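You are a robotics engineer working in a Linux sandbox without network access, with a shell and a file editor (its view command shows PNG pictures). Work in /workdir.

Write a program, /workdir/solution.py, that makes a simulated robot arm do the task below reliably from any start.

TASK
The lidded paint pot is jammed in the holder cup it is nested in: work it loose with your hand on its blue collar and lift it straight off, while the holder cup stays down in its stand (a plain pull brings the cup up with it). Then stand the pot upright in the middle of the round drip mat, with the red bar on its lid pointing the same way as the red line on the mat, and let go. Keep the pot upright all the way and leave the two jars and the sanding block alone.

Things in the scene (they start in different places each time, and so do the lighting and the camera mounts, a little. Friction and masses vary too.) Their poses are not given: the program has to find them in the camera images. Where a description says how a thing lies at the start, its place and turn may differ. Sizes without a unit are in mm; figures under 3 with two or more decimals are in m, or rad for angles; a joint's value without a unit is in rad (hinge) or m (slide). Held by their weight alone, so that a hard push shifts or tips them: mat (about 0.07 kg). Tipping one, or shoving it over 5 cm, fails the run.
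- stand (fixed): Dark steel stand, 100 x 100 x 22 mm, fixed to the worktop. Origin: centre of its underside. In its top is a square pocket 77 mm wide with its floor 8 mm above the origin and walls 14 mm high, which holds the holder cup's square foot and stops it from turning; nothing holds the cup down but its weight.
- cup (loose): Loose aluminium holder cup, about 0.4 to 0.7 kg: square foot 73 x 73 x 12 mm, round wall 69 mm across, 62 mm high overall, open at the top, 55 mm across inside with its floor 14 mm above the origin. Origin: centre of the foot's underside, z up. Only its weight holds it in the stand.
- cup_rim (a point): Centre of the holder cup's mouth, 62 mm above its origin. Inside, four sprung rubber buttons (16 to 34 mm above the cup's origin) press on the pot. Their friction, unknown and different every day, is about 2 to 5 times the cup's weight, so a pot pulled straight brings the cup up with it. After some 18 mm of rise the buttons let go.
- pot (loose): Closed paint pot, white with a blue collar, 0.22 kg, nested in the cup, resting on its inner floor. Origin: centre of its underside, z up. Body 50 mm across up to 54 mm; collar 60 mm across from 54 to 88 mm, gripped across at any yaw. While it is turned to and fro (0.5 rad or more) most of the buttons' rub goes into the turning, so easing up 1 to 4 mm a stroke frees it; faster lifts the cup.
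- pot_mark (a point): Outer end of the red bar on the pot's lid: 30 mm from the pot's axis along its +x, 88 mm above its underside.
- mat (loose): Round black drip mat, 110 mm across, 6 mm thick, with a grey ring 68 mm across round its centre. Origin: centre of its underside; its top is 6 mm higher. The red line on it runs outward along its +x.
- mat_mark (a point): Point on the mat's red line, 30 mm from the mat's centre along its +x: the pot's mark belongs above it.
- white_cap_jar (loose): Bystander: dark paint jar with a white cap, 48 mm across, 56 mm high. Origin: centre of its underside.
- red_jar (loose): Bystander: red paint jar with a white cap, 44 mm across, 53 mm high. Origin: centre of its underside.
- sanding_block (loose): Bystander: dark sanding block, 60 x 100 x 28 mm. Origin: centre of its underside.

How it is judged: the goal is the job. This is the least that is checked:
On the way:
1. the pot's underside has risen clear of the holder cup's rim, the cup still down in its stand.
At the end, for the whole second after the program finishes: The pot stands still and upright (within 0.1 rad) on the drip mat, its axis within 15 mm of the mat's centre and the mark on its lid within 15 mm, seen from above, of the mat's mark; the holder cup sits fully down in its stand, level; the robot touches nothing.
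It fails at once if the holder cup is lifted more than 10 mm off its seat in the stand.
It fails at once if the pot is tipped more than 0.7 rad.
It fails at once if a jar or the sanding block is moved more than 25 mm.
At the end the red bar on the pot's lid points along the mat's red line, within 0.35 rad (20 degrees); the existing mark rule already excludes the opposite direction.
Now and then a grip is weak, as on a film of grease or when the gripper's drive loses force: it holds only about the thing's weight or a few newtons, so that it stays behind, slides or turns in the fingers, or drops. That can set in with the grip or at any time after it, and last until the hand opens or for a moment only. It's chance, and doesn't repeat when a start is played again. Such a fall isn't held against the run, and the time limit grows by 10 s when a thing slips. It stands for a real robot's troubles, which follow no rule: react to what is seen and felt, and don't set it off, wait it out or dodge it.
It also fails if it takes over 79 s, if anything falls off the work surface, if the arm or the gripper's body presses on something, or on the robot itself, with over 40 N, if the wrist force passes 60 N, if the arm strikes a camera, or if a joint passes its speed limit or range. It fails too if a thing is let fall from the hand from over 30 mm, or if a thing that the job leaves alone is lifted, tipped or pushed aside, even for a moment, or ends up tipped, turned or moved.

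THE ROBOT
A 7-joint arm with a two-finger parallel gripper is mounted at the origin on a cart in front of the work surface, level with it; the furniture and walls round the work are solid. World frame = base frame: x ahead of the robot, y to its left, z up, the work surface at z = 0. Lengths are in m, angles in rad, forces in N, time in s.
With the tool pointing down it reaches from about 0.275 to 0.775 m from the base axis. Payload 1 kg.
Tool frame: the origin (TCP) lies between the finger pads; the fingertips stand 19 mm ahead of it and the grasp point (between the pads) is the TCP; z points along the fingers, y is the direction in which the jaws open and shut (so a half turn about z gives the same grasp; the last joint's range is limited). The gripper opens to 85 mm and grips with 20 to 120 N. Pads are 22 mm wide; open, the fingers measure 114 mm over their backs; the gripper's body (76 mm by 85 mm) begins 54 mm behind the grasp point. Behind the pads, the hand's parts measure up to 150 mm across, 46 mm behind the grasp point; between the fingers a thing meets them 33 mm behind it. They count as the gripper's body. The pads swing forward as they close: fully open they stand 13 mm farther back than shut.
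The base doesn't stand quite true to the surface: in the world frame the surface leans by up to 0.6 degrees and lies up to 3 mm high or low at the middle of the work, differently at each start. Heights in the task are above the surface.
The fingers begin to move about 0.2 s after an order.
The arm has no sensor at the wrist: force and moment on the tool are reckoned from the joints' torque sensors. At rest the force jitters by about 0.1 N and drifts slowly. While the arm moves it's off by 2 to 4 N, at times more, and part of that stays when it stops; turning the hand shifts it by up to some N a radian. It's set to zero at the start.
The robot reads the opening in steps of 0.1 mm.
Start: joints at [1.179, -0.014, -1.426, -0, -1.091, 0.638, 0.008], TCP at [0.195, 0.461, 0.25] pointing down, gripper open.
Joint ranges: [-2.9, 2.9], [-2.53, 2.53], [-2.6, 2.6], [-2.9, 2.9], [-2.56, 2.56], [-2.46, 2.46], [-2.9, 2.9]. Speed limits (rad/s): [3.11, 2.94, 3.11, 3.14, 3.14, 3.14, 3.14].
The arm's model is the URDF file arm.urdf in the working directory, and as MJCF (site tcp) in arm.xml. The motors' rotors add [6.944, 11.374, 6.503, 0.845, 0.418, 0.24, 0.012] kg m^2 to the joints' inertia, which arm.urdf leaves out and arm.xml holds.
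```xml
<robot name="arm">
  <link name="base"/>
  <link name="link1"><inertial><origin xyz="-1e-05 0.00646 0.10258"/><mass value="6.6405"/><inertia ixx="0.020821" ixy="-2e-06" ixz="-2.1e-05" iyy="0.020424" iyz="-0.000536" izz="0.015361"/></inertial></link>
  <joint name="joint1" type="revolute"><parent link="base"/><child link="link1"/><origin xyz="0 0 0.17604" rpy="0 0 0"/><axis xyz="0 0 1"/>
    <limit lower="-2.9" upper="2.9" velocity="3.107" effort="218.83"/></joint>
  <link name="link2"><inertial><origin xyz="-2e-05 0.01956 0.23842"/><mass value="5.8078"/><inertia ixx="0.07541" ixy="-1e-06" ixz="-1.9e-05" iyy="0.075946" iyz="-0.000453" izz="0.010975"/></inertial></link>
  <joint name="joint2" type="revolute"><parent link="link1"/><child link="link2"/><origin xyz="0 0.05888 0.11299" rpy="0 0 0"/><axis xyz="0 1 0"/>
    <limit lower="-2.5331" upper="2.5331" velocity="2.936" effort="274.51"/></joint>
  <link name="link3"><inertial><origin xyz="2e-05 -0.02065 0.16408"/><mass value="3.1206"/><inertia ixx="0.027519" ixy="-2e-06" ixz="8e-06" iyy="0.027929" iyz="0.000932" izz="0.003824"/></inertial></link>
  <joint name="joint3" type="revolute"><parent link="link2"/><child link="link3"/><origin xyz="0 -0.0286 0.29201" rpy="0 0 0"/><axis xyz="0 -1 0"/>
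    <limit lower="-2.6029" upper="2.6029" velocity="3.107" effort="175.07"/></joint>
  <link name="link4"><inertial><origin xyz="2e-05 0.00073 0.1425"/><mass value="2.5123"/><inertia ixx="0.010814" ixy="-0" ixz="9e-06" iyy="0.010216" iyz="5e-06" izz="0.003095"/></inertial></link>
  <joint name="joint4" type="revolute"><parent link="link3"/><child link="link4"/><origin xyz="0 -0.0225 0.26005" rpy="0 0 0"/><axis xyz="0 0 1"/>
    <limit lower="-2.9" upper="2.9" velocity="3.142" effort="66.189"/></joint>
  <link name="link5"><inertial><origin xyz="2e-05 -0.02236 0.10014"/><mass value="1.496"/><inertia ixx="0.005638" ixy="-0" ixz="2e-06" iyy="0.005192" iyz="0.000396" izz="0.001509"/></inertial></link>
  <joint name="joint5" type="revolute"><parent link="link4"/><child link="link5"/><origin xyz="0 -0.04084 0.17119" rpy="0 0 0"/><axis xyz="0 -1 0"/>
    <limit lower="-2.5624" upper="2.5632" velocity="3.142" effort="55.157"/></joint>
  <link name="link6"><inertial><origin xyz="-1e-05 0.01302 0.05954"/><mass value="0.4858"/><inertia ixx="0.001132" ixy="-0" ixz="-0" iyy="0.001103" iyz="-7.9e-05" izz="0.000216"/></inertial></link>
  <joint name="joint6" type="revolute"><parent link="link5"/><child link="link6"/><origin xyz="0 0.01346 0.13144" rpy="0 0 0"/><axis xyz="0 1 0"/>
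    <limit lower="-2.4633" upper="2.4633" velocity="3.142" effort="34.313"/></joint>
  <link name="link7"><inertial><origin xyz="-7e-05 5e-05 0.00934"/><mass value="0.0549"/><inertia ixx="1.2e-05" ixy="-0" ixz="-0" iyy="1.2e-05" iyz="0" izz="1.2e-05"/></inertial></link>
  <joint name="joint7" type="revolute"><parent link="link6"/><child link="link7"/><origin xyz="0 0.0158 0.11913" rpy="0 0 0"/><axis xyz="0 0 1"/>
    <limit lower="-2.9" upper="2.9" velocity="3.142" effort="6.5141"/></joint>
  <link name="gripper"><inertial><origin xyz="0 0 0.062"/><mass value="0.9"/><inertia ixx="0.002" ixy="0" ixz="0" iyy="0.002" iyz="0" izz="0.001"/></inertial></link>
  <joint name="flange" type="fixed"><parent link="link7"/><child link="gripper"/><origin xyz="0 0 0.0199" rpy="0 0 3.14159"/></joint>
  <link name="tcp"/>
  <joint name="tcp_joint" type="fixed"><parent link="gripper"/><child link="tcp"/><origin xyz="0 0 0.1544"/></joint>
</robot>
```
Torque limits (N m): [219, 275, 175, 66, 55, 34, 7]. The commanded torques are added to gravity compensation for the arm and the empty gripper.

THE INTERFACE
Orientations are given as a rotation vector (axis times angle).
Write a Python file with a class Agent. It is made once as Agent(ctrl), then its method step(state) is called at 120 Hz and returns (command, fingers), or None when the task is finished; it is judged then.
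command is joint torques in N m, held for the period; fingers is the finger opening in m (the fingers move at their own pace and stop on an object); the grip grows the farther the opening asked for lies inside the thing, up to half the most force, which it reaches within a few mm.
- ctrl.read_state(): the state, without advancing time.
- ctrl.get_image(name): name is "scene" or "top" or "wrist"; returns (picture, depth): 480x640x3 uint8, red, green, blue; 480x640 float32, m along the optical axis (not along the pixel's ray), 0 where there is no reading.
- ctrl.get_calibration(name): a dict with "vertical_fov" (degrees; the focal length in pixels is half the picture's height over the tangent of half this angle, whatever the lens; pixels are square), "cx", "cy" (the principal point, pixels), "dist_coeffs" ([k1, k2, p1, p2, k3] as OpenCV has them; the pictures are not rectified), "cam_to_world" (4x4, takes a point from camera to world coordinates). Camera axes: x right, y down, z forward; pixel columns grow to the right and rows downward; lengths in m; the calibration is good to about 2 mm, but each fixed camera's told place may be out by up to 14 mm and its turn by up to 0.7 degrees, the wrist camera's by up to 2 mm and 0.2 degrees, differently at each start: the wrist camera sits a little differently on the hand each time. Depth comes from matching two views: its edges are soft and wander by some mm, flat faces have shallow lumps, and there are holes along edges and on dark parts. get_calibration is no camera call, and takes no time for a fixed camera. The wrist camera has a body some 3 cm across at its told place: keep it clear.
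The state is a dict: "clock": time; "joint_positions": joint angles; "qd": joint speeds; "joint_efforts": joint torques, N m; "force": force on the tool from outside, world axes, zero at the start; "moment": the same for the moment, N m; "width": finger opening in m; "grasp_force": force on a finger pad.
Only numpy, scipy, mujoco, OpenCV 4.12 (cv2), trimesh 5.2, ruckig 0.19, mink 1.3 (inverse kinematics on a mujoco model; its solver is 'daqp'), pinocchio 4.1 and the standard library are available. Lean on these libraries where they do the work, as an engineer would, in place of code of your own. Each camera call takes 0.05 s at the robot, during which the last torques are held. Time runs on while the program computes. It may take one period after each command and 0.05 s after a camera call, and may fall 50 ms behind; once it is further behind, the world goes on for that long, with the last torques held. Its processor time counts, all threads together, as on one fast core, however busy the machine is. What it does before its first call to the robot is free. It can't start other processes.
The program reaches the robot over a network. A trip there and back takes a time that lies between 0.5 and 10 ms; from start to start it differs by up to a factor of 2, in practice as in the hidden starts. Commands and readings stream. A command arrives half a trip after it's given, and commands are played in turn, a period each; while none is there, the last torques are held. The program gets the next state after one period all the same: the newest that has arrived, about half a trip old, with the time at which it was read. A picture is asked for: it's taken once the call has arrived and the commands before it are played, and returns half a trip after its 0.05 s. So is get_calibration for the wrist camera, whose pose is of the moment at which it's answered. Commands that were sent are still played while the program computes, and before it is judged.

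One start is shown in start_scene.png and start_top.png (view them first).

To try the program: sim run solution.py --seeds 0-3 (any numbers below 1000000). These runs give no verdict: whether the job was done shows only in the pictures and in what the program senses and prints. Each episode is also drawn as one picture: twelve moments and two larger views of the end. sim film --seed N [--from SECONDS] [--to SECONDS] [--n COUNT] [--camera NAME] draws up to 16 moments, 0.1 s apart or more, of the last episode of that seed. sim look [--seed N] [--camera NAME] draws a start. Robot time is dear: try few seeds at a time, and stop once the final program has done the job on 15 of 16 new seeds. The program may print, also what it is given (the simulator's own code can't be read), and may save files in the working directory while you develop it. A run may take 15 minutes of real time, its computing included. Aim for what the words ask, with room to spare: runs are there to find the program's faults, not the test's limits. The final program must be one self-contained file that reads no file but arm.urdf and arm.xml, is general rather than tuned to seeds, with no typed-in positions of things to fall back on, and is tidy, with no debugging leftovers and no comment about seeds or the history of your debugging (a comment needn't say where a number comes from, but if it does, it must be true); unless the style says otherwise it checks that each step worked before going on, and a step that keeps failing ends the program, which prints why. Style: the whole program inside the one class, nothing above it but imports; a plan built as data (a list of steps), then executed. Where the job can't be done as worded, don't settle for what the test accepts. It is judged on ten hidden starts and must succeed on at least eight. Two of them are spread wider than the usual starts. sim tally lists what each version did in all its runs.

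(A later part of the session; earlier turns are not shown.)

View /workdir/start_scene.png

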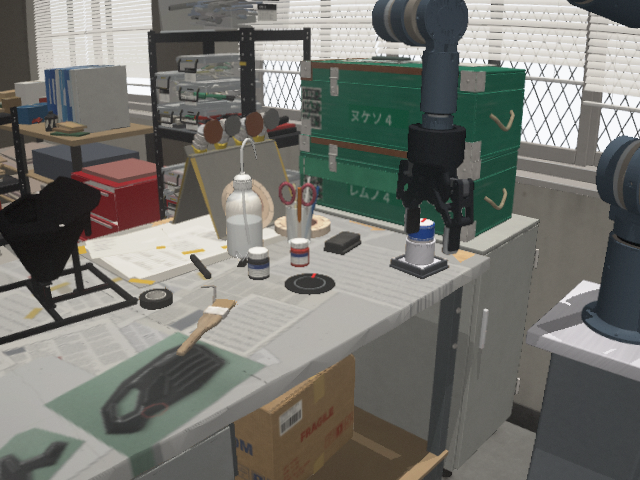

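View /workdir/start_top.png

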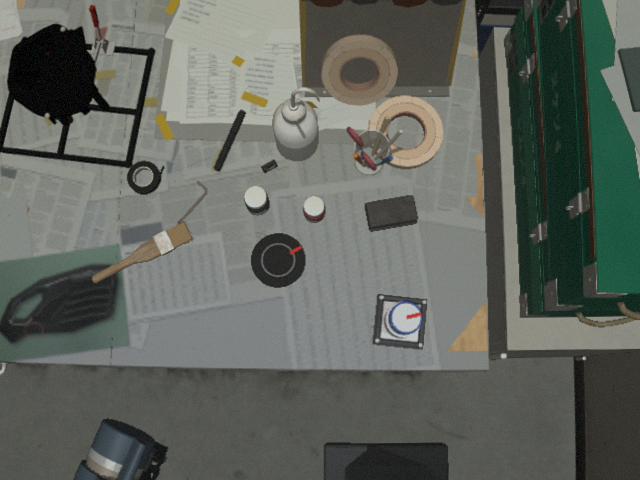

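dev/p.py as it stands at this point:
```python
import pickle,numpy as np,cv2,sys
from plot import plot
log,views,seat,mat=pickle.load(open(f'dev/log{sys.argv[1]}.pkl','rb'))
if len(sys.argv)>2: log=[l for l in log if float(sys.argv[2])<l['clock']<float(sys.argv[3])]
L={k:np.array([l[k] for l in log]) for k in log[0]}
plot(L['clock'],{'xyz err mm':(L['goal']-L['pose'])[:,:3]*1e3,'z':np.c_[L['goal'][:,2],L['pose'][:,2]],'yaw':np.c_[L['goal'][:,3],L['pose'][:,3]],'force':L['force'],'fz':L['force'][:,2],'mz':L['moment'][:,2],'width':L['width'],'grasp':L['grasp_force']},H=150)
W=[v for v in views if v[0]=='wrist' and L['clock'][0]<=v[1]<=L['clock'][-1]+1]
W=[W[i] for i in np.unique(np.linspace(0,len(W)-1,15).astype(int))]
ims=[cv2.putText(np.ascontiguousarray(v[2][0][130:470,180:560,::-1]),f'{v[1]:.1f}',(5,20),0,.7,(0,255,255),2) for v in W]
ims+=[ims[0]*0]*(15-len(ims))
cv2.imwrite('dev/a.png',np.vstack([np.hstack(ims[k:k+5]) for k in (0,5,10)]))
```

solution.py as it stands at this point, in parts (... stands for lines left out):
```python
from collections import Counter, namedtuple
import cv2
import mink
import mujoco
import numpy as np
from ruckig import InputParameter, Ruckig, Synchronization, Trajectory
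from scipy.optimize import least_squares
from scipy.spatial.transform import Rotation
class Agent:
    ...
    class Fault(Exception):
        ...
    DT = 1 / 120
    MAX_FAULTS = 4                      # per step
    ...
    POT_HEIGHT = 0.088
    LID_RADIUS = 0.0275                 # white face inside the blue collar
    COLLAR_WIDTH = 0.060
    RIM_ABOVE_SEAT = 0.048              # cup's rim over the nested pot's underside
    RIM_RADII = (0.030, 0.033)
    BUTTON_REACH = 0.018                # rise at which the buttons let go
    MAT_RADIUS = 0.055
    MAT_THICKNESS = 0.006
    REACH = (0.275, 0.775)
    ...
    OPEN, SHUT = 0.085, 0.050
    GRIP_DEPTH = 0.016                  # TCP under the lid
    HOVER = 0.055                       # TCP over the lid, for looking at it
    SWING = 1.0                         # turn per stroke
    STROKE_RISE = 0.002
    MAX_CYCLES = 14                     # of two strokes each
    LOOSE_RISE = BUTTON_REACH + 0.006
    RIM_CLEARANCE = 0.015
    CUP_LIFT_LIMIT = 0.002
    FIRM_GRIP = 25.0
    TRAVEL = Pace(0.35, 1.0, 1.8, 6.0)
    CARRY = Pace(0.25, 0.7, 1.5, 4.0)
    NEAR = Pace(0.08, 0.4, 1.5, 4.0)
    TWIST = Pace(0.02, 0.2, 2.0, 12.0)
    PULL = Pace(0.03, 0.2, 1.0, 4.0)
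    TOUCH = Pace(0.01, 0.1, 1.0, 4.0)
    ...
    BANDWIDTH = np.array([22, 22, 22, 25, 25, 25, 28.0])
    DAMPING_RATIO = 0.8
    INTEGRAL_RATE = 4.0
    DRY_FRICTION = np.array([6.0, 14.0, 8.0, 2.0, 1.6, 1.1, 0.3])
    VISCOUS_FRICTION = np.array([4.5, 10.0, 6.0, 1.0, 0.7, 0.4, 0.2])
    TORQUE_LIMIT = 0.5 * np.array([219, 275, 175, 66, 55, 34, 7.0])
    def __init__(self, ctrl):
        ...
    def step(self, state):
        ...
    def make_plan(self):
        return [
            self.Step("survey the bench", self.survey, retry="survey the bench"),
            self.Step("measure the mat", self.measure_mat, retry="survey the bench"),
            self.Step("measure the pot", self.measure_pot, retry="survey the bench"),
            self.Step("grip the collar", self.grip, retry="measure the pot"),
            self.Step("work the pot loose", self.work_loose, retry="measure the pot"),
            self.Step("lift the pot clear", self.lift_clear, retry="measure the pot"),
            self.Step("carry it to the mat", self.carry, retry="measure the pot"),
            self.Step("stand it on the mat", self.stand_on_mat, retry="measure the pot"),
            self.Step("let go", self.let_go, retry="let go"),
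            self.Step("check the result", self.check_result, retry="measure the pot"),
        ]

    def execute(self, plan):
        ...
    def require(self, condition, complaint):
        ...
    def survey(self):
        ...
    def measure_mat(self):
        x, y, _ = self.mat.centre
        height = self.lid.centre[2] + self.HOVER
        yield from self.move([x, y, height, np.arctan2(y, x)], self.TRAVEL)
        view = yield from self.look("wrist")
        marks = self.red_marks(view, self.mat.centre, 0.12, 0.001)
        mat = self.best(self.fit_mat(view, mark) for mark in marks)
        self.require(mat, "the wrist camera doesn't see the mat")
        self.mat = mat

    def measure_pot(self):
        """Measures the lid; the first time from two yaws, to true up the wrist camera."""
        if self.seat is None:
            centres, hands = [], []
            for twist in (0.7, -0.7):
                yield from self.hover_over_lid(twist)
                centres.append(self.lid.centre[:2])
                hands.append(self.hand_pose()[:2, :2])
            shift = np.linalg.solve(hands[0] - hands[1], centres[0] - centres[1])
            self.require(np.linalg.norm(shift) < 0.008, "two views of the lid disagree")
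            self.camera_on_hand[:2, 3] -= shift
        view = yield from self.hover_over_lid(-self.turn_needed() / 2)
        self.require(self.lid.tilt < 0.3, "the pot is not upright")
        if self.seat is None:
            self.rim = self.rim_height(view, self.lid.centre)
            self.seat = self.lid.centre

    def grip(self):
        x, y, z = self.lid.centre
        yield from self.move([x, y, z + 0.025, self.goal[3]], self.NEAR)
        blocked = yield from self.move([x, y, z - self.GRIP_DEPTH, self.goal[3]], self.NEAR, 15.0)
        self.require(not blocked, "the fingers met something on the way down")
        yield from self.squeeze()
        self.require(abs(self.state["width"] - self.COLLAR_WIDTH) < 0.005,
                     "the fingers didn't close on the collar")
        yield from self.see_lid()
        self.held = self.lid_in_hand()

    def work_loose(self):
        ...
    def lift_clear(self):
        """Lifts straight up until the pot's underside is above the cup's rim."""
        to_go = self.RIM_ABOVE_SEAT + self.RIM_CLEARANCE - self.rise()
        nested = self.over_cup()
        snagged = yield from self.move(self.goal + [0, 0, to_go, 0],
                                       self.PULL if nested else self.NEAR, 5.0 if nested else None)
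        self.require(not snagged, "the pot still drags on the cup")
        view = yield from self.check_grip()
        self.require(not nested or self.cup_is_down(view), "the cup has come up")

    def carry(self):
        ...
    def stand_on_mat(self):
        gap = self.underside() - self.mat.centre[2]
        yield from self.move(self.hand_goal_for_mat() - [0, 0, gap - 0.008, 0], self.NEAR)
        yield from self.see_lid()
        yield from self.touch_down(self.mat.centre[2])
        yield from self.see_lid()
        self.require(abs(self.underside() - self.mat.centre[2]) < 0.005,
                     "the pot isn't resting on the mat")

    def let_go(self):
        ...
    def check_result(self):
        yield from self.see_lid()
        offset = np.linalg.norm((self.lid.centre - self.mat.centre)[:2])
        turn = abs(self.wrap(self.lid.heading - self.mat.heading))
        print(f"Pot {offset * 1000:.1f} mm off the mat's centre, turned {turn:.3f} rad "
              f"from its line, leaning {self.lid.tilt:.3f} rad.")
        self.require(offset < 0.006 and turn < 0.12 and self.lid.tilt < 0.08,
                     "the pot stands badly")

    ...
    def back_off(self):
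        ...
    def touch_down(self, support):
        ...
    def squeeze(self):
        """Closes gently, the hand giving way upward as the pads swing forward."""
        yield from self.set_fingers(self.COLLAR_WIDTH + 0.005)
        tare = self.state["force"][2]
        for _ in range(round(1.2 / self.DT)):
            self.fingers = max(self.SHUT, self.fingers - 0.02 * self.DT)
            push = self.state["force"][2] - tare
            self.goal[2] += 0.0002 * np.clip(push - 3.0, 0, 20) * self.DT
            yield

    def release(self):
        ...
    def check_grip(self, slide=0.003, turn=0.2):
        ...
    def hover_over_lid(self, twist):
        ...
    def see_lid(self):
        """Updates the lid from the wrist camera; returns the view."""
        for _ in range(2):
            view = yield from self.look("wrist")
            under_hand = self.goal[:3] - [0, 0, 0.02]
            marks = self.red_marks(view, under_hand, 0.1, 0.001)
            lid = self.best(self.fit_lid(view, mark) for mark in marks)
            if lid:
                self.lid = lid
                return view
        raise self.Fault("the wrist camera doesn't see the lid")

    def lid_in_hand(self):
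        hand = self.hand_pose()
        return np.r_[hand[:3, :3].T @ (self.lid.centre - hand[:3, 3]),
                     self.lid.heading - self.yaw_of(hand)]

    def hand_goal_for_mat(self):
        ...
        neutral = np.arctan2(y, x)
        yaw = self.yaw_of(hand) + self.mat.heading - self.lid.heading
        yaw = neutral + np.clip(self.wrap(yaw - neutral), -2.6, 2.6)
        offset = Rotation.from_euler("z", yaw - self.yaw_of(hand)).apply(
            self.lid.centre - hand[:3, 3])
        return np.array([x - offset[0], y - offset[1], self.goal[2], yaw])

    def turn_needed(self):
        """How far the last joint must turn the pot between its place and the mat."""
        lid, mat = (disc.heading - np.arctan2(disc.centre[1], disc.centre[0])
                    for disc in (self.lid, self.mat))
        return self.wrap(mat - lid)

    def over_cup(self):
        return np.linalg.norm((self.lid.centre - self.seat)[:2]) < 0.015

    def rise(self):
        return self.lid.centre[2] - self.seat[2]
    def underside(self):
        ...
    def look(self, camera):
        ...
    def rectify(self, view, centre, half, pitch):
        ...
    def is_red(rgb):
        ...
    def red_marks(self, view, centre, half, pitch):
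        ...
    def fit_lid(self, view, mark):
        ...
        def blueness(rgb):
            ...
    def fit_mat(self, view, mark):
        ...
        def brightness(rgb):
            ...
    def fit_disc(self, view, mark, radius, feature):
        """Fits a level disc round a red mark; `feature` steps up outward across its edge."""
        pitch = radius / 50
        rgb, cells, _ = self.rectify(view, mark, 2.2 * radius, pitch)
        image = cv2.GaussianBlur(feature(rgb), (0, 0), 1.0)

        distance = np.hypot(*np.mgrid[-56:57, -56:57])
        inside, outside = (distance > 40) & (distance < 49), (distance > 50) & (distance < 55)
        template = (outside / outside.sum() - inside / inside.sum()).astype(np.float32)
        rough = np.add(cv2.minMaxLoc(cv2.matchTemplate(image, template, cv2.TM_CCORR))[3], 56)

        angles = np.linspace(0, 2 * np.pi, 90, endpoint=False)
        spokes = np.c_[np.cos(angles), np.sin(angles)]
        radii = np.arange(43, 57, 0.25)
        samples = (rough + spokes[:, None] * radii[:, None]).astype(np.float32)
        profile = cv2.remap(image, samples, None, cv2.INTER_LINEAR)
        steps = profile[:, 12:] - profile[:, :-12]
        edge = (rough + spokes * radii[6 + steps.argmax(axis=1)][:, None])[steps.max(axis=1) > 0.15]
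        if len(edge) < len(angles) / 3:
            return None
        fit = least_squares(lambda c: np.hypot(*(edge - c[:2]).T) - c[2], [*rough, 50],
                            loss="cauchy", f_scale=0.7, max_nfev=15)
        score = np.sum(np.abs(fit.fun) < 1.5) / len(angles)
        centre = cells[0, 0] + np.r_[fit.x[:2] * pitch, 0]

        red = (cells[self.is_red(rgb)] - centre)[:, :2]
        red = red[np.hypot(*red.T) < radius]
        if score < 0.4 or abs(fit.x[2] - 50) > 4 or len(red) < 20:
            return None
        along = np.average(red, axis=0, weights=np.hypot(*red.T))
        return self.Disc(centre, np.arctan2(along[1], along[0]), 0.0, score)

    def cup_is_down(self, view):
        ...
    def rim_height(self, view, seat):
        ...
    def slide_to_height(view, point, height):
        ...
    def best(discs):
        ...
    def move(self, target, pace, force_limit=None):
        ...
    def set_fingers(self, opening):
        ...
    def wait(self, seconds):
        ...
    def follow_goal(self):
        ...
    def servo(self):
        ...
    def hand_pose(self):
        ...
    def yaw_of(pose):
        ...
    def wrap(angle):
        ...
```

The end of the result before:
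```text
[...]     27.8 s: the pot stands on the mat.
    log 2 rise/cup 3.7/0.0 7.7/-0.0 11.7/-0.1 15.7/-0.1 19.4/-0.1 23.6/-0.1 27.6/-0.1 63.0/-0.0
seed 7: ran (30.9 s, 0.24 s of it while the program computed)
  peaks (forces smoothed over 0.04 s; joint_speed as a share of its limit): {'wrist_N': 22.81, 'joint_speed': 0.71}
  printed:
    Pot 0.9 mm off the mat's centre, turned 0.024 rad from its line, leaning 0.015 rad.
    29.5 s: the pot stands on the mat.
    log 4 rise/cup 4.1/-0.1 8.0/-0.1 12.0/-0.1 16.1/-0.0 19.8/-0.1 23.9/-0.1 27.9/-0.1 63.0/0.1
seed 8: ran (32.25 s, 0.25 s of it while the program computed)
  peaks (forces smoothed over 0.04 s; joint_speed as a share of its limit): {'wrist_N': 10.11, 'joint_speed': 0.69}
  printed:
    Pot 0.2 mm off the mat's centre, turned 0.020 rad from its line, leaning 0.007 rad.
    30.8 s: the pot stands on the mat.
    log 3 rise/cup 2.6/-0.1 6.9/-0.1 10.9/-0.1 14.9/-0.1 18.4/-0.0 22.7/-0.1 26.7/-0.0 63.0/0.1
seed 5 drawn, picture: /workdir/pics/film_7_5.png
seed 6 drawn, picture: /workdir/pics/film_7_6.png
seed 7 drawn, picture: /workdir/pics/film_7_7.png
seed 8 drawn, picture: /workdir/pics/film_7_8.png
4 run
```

```bash
cd /workdir; python dev/p.py 1 6 20
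```

View /workdir/dev/b.png

View /workdir/pics/film_7_8.png

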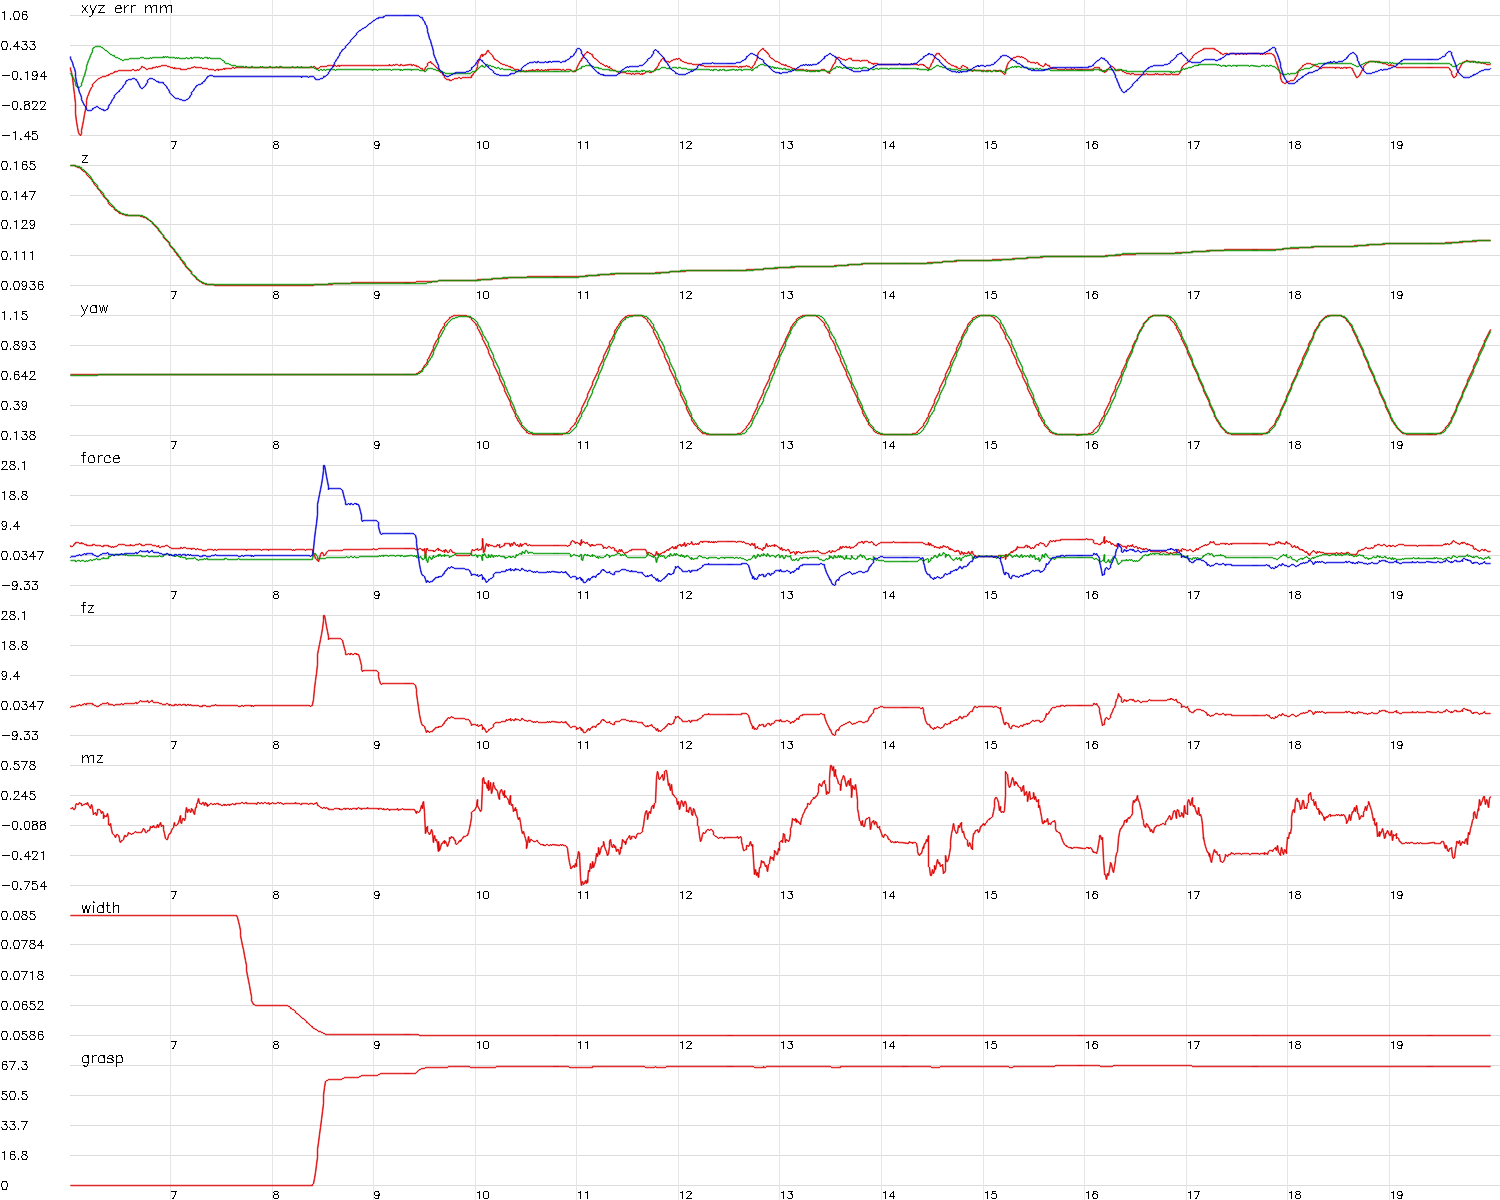

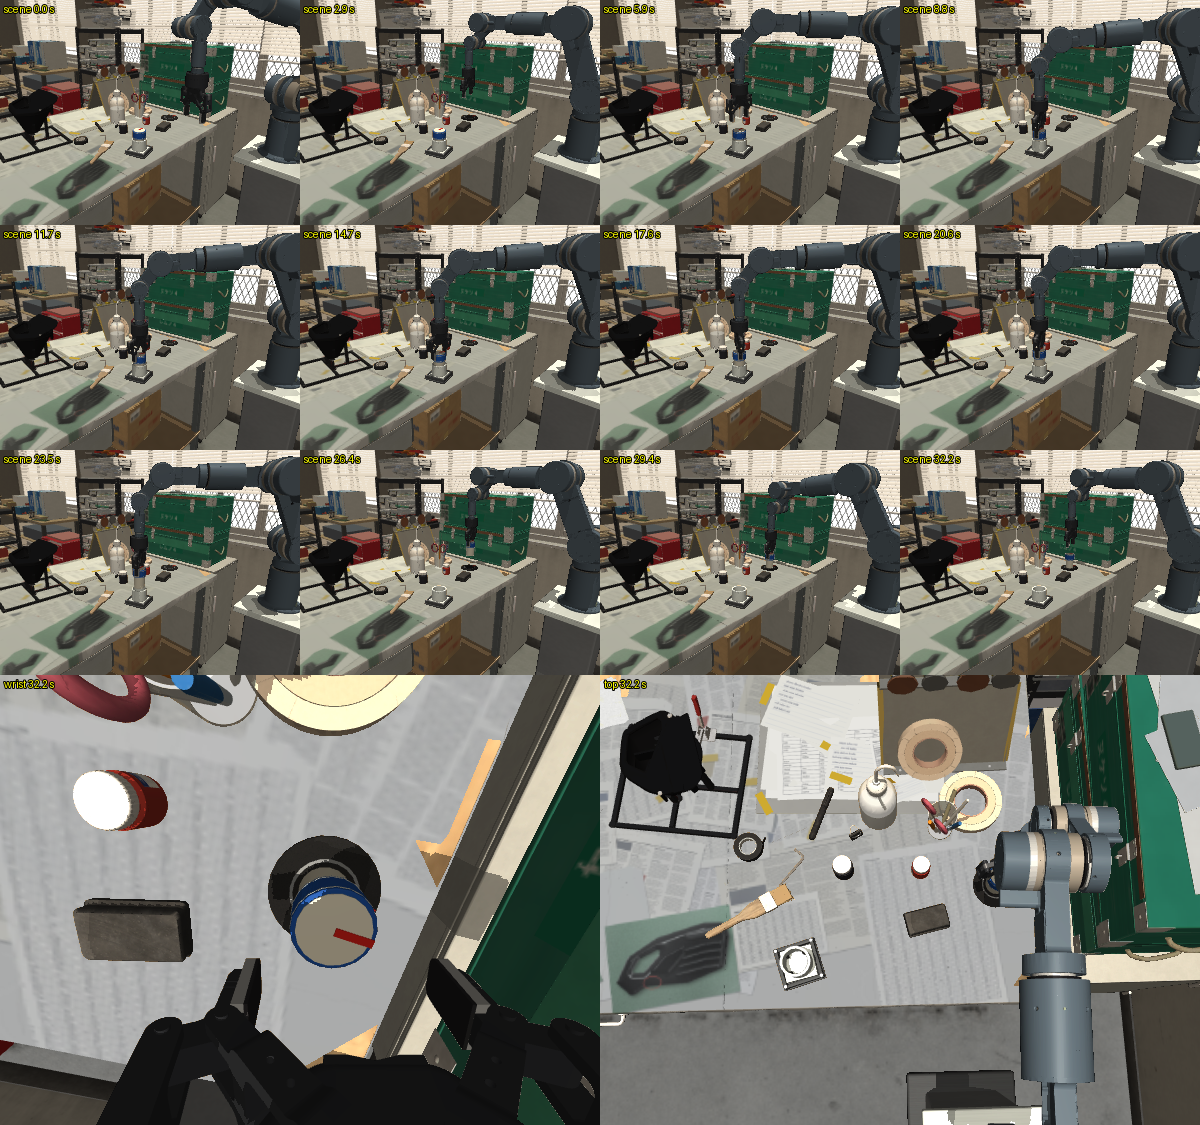

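```bash
cd /workdir; python - <<'E'
s=open('solution.py').read()
def rep(a,b):
    global s
    assert s.count(a)==1,a
    s=s.replace(a,b)
rep('self.carry, retry="measure the pot"','self.carry, retry="check the result"')
rep('self.stand_on_mat, retry="measure the pot"','self.stand_on_mat, retry="check the result"')
rep('''        view = yield from self.look("wrist")
        marks = self.red_marks(view, self.mat.centre, 0.12, 0.001)
        mat = self.best(self.fit_mat(view, mark) for mark in marks)
        self.require(mat, "the wrist camera doesn't see the mat")
        self.mat = mat
''','''        seen = self.update_mat((yield from self.look("wrist")))
        # On a later pass the pot may be hiding the mat, which was measured before.
        self.require(seen or self.seat is not None, "the wrist camera doesn't see the mat")
''')
rep('''        view = yield from self.hover_over_lid(-self.turn_needed() / 2)
''','''        view = yield from self.hover_over_lid(self.grip_twist())
        if np.linalg.norm(self.lid.centre[:2] - self.goal[:2]) > 0.01:
            view = yield from self.hover_over_lid(self.grip_twist())
''')
rep('''        yield from self.move([x, y, z + 0.025, self.goal[3]], self.NEAR)
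        blocked = yield from self.move([x, y, z - self.GRIP_DEPTH, self.goal[3]], self.NEAR, 15.0)
''','''        depth = self.GRIP_DEPTH if self.over_cup() else self.BENCH_GRIP_DEPTH
        yield from self.move([x, y, z + 0.025, self.goal[3]], self.NEAR)
        blocked = yield from self.move([x, y, z - depth, self.goal[3]], self.PULL, 10.0)
''')
rep('''        yield from self.see_lid()
        self.held =''','''        self.require(self.state["grasp_force"] > self.FIRM_GRIP, "the grip is weak")
        yield from self.see_lid()
        self.held =''')
rep('''    HOVER =''','''    BENCH_GRIP_DEPTH = 0.010            # keeps the fingertips above the jars
    HOVER =''')
rep('''        self.require(not snagged, "the pot still drags on the cup")
        view = yield from self.check_grip()
''','''        view = yield from self.check_grip()
        self.require(not snagged, "the pot still drags on the cup")
''')
rep('''        gap = self.underside() - self.mat.centre[2]
        yield from self.move(self.hand_goal_for_mat() - [0, 0, gap - 0.008, 0], self.NEAR)
        yield from self.see_lid()
        yield from self.touch_down(self.mat.centre[2])
        yield from self.see_lid()
        self.require(abs(self.underside() - self.mat.centre[2]) < 0.005,
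                     "the pot isn't resting on the mat")
''','''        gap = self.underside() - self.mat.centre[2]
        yield from self.move(self.hand_goal_for_mat() - [0, 0, gap - 0.04, 0], self.NEAR)
        yield from self.check_grip(slide=0.012, turn=np.pi)
        yield from self.touch_down(self.mat.centre[2])
        yield from self.see_lid()
        self.require(self.at_mat_height(), "the pot isn't resting on the mat")
''')
rep('''        yield from self.see_lid()
        offset = np''','''        self.update_mat((yield from self.see_lid()))
        offset = np''')
rep('''        self.require(offset < 0.006 and turn < 0.12 and self.lid.tilt < 0.08,
                     "the pot stands badly")''','''        self.require(self.at_mat_height() and self.lid.tilt < 0.08, "the pot isn't standing on the mat")
        self.require(offset < 0.006 and turn < 0.12, "the pot isn't lined up with the mat")''')
rep('''    def lid_in_hand(self):''','''    def update_mat(self, view):
        """Updates the mat from a wrist view; returns whether it was seen."""
        marks = self.red_marks(view, self.mat.centre, 0.12, 0.001)
        mat = self.best(self.fit_mat(view, mark) for mark in marks)
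        self.mat = mat or self.mat
        return mat is not None

    def lid_in_hand(self):''')
rep('''    def turn_needed(self):
        """How far the last joint must turn the pot between its place and the mat."""
        lid, mat = (disc.heading - np.arctan2(disc.centre[1], disc.centre[0])
                    for disc in (self.lid, self.mat))
        return self.wrap(mat - lid)
''','''    def grip_twist(self):
        """The hand's turn from straight ahead for gripping: half the coming turn,
        the other way, unless the fingers have to keep off a cup beside the pot."""
        lid_bearing, mat_bearing = (np.arctan2(disc.centre[1], disc.centre[0])
                                    for disc in (self.lid, self.mat))
        if self.seat is not None and not self.over_cup():
            x, y, _ = self.seat - self.lid.centre
            if np.hypot(x, y) < 0.11:
                return self.wrap(2 * (np.arctan2(y, x) - lid_bearing)) / 2
        return -self.wrap((self.mat.heading - mat_bearing) - (self.lid.heading - lid_bearing)) / 2

    def at_mat_height(self):
        return abs(self.underside() - self.mat.centre[2]) < 0.005
''')
rep('''        rgb, cells, _ = self.rectify(view, mark, 2.2 * radius, pitch)''','''        rgb, cells, points = self.rectify(view, mark, 2.2 * radius, pitch)''')
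rep('''        red = (cells[self.is_red(rgb)] - centre)[:, :2]
''','''        off_level = np.abs(points[..., 2] - centre[2]) > 0.02
        red = (cells[self.is_red(rgb) & ~off_level] - centre)[:, :2]
''')
rep('''self.COLLAR_WIDTH + 0.005)
        tare = self.state["force"][2]
        for _ in range(round(1.2 / self.DT)):
            self.fingers = max(self.SHUT, self.fingers - 0.02 * self.DT)
            push = self.state["force"][2] - tare
            self.goal[2] += 0.0002 * np.clip(push - 3.0, 0, 20) * self.DT
            yield
''','''self.COLLAR_WIDTH + 0.003)
        tare = self.state["force"][2]
        for opening in np.linspace(self.fingers, self.SHUT, round(1.8 / self.DT)):
            self.fingers = opening
            push = self.state["force"][2] - tare
            self.goal[2] += 0.0003 * np.clip(push - 3.0, 0, 20) * self.DT
            yield
''')
open('solution.py','w').write(s)
E
cat > dev/inject.py <<'E'

Logged=Agent
class Agent(Logged):
    """dev only: loosens the fingers at a chosen moment"""
    def __init__(s,c):
        super().__init__(c); s.t0=None; s.done=False
        s.case=CASES[int(abs(s.calibration['top']['cx'])*1e6)%len(CASES)]; print('case',s.case)
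    def mark(s,n):
        if n==s.case[0] and s.t0 is None: s.t0=s.state['clock']+s.case[1]
    def work_loose(s): s.mark('loose'); return super().work_loose()
    def lift_clear(s): s.mark('lift'); return super().lift_clear()
    def carry(s): s.mark('carry'); return super().carry()
    def stand_on_mat(s): s.mark('stand'); return super().stand_on_mat()
    def step(s,st):
        r=super().step(st)
        if r and s.t0 and st['clock']>s.t0 and not s.done:
            if r[1]>.08 or st['clock']>s.t0+s.case[2]: s.done=True
            else: return r[0],s.case[3]
        return r
E
cat > dev/inj.sh <<'E'
(cat solution.py dev/tail.py; echo "CASES=[$2]"; cat dev/inject.py) > dev/inj_$1.py; sim run dev/inj_$1.py --seeds $1
E
bash dev/inj.sh 10 "('loose',4,99,.0602)"; bash dev/inj.sh 11 "('carry',0.7,.4,.063)";  bash dev/inj.sh 12 "('lift',0.8,.3,.062)"
```

```text
seed 10: ran (39.18 s, 0.21 s of it while the program computed)
  peaks (forces smoothed over 0.04 s; joint_speed as a share of its limit): {'wrist_N': 15.59, 'joint_speed': 0.7}
  printed:
    case ('loose', 4, 99, 0.0602)
    14.8 s: 'work the pot loose' failed: the grip has gone weak
    Pot 1.0 mm off the mat's centre, turned 0.002 rad from its line, leaning 0.006 rad.
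    37.7 s: the pot stands on the mat.
    log 5 rise/cup 3.5/-0.0 7.7/-0.0 14.5/-0.1 18.2/-0.1 22.2/-0.0 26.1/-0.1 63.0/-0.1
seed 10 drawn, picture: /workdir/pics/film_8_10.png
1 run
seed 11: ran (35.9 s, 0.26 s of it while the program computed)
  peaks (forces smoothed over 0.04 s; joint_speed as a share of its limit): {'wrist_N': 11.11, 'joint_speed': 0.71}
  printed:
    case ('carry', 0.7, 0.4, 0.063)
    26.2 s: 'carry it to the mat' failed: the pot has left the hand
    28.0 s: 'check the result' failed: the wrist camera doesn't see the lid
    30.1 s: 'measure the pot' failed: the wrist camera doesn't see the lid
    32.2 s: 'survey the bench' failed: no upright pot in the top view
    32.9 s: 'survey the bench' failed: no upright pot in the top view
    33.5 s: 'survey the bench' failed: no upright pot in the top view
    34.1 s: 'survey the bench' failed: no upright pot in the top view
    Giving up: 'survey the bench' keeps failing (no upright pot in the top view).
    log 6 rise/cup 3.5/-0.0 7.6/-0.2 11.6/-0.1 15.6/0.0 19.2/0.0 23.5/0.0 27.4/-0.1 63.0/0.0
seed 11 drawn, picture: /workdir/pics/film_9_11.png
1 run
seed 12: stopped at 65.79 s: the program stopped with an error, or used up its computing time (65.79 s, 0.08 s of it while the program computed)
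  peaks (forces smoothed over 0.04 s; joint_speed as a share of its limit): {'wrist_N': 16.93, 'joint_speed': 0.67}
  printed:
    Traceback (most recent call last):
      File "/workdir/dev/inj_12.py", line 624, in step
        r=super().step(st)
      File "/workdir/dev/inj_12.py", line 606, in step
        pickle.dump((s.log,s.views,s.seat,tuple(s.mat or ())),open(f'dev/log{i}.pkl','wb'))
        ~~~~~~~~~~~^^^^^^^^^^^^^^^^^^^^^^^^^^^^^^^^^^^^^^^^^^^^^^^^^^^^^^^^^^^^^^^^^^^^^^^^
    OSError: [Errno 27] File too large
    case ('lift', 0.8, 0.3, 0.062)
    24.8 s: 'lift the pot clear' failed: the pot has left the hand
    Pot 16.6 mm off the mat's centre, turned 0.161 rad from its line, leaning 0.012 rad.
    40.6 s: 'check the result' failed: the pot isn't lined up with the mat
    46.1 s: 'grip the collar' failed: the grip is weak
    52.1 s: 'grip the collar' failed: the grip is weak
    Pot 0.5 mm off the mat's centre, turned 0.005 rad from its line, leaning 0.015 rad.
    65.8 s: the pot stands on the mat.
    log 7 rise/cup 2.5/0.1 6.8/0.2 10.7/0.1 14.8/0.1 18.5/0.1 22.6/0.1 26.6/0.0
seed 12 drawn, picture: /workdir/pics/film_10_12.png
1 run
```

```bash
cd /workdir; rm dev/log7.pkl; sim film --seed 11 --from 24.6 --to 26.2 --n 16 --camera wrist;  sim film --seed 12 --from 22 --to 53 --n 16 --camera wrist
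```

View /workdir/pics/film_9_11.png

```text
picture: /workdir/pics/part_0_11.png
picture: /workdir/pics/part_1_12.png
```

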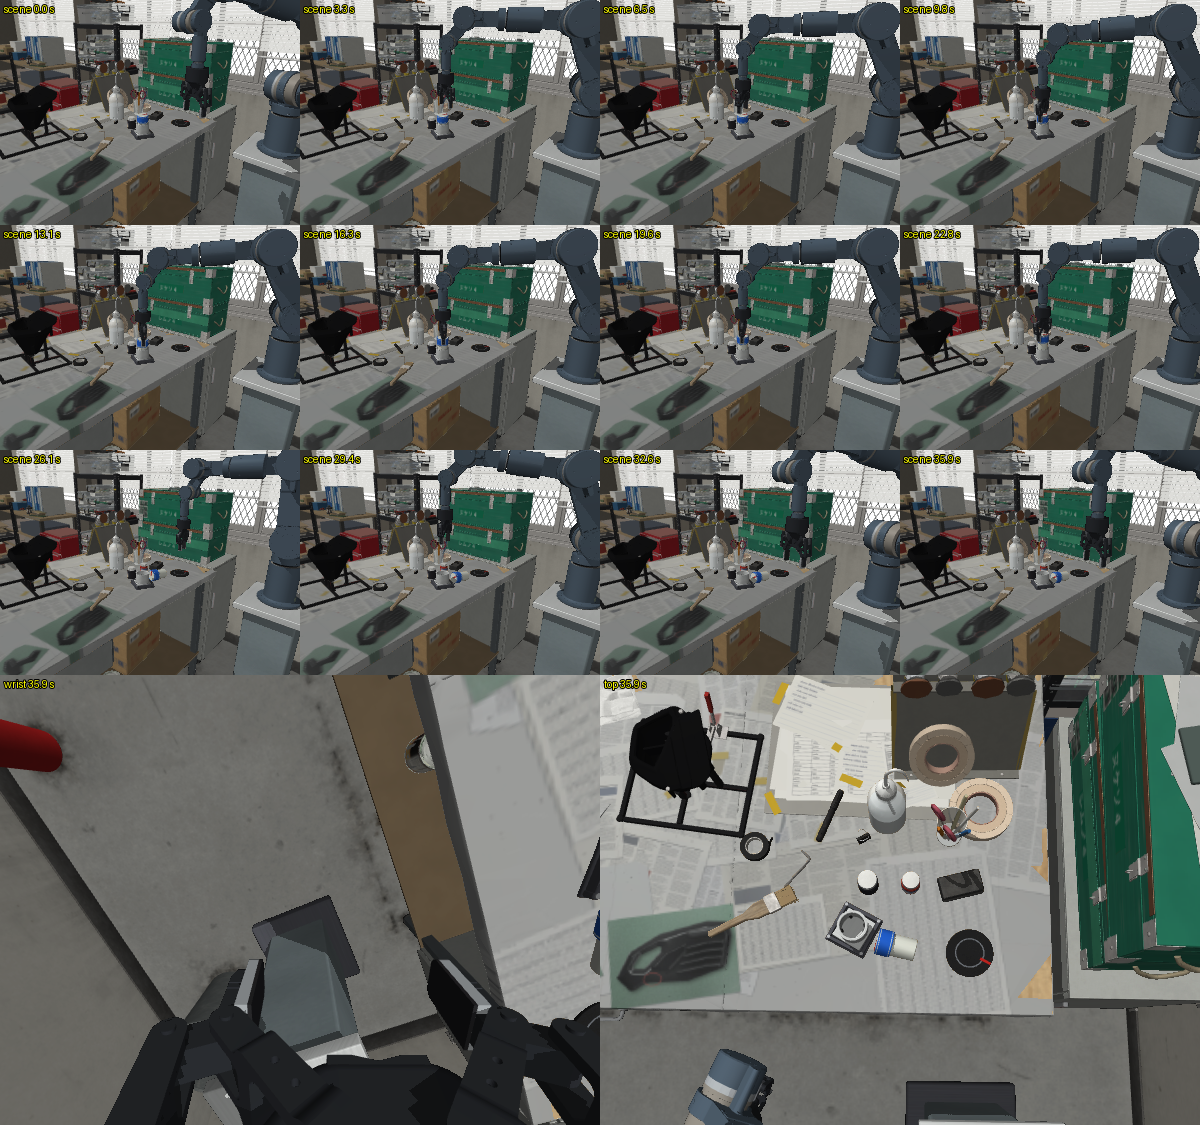

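View /workdir/pics/part_0_11.png

View /workdir/pics/part_1_12.png

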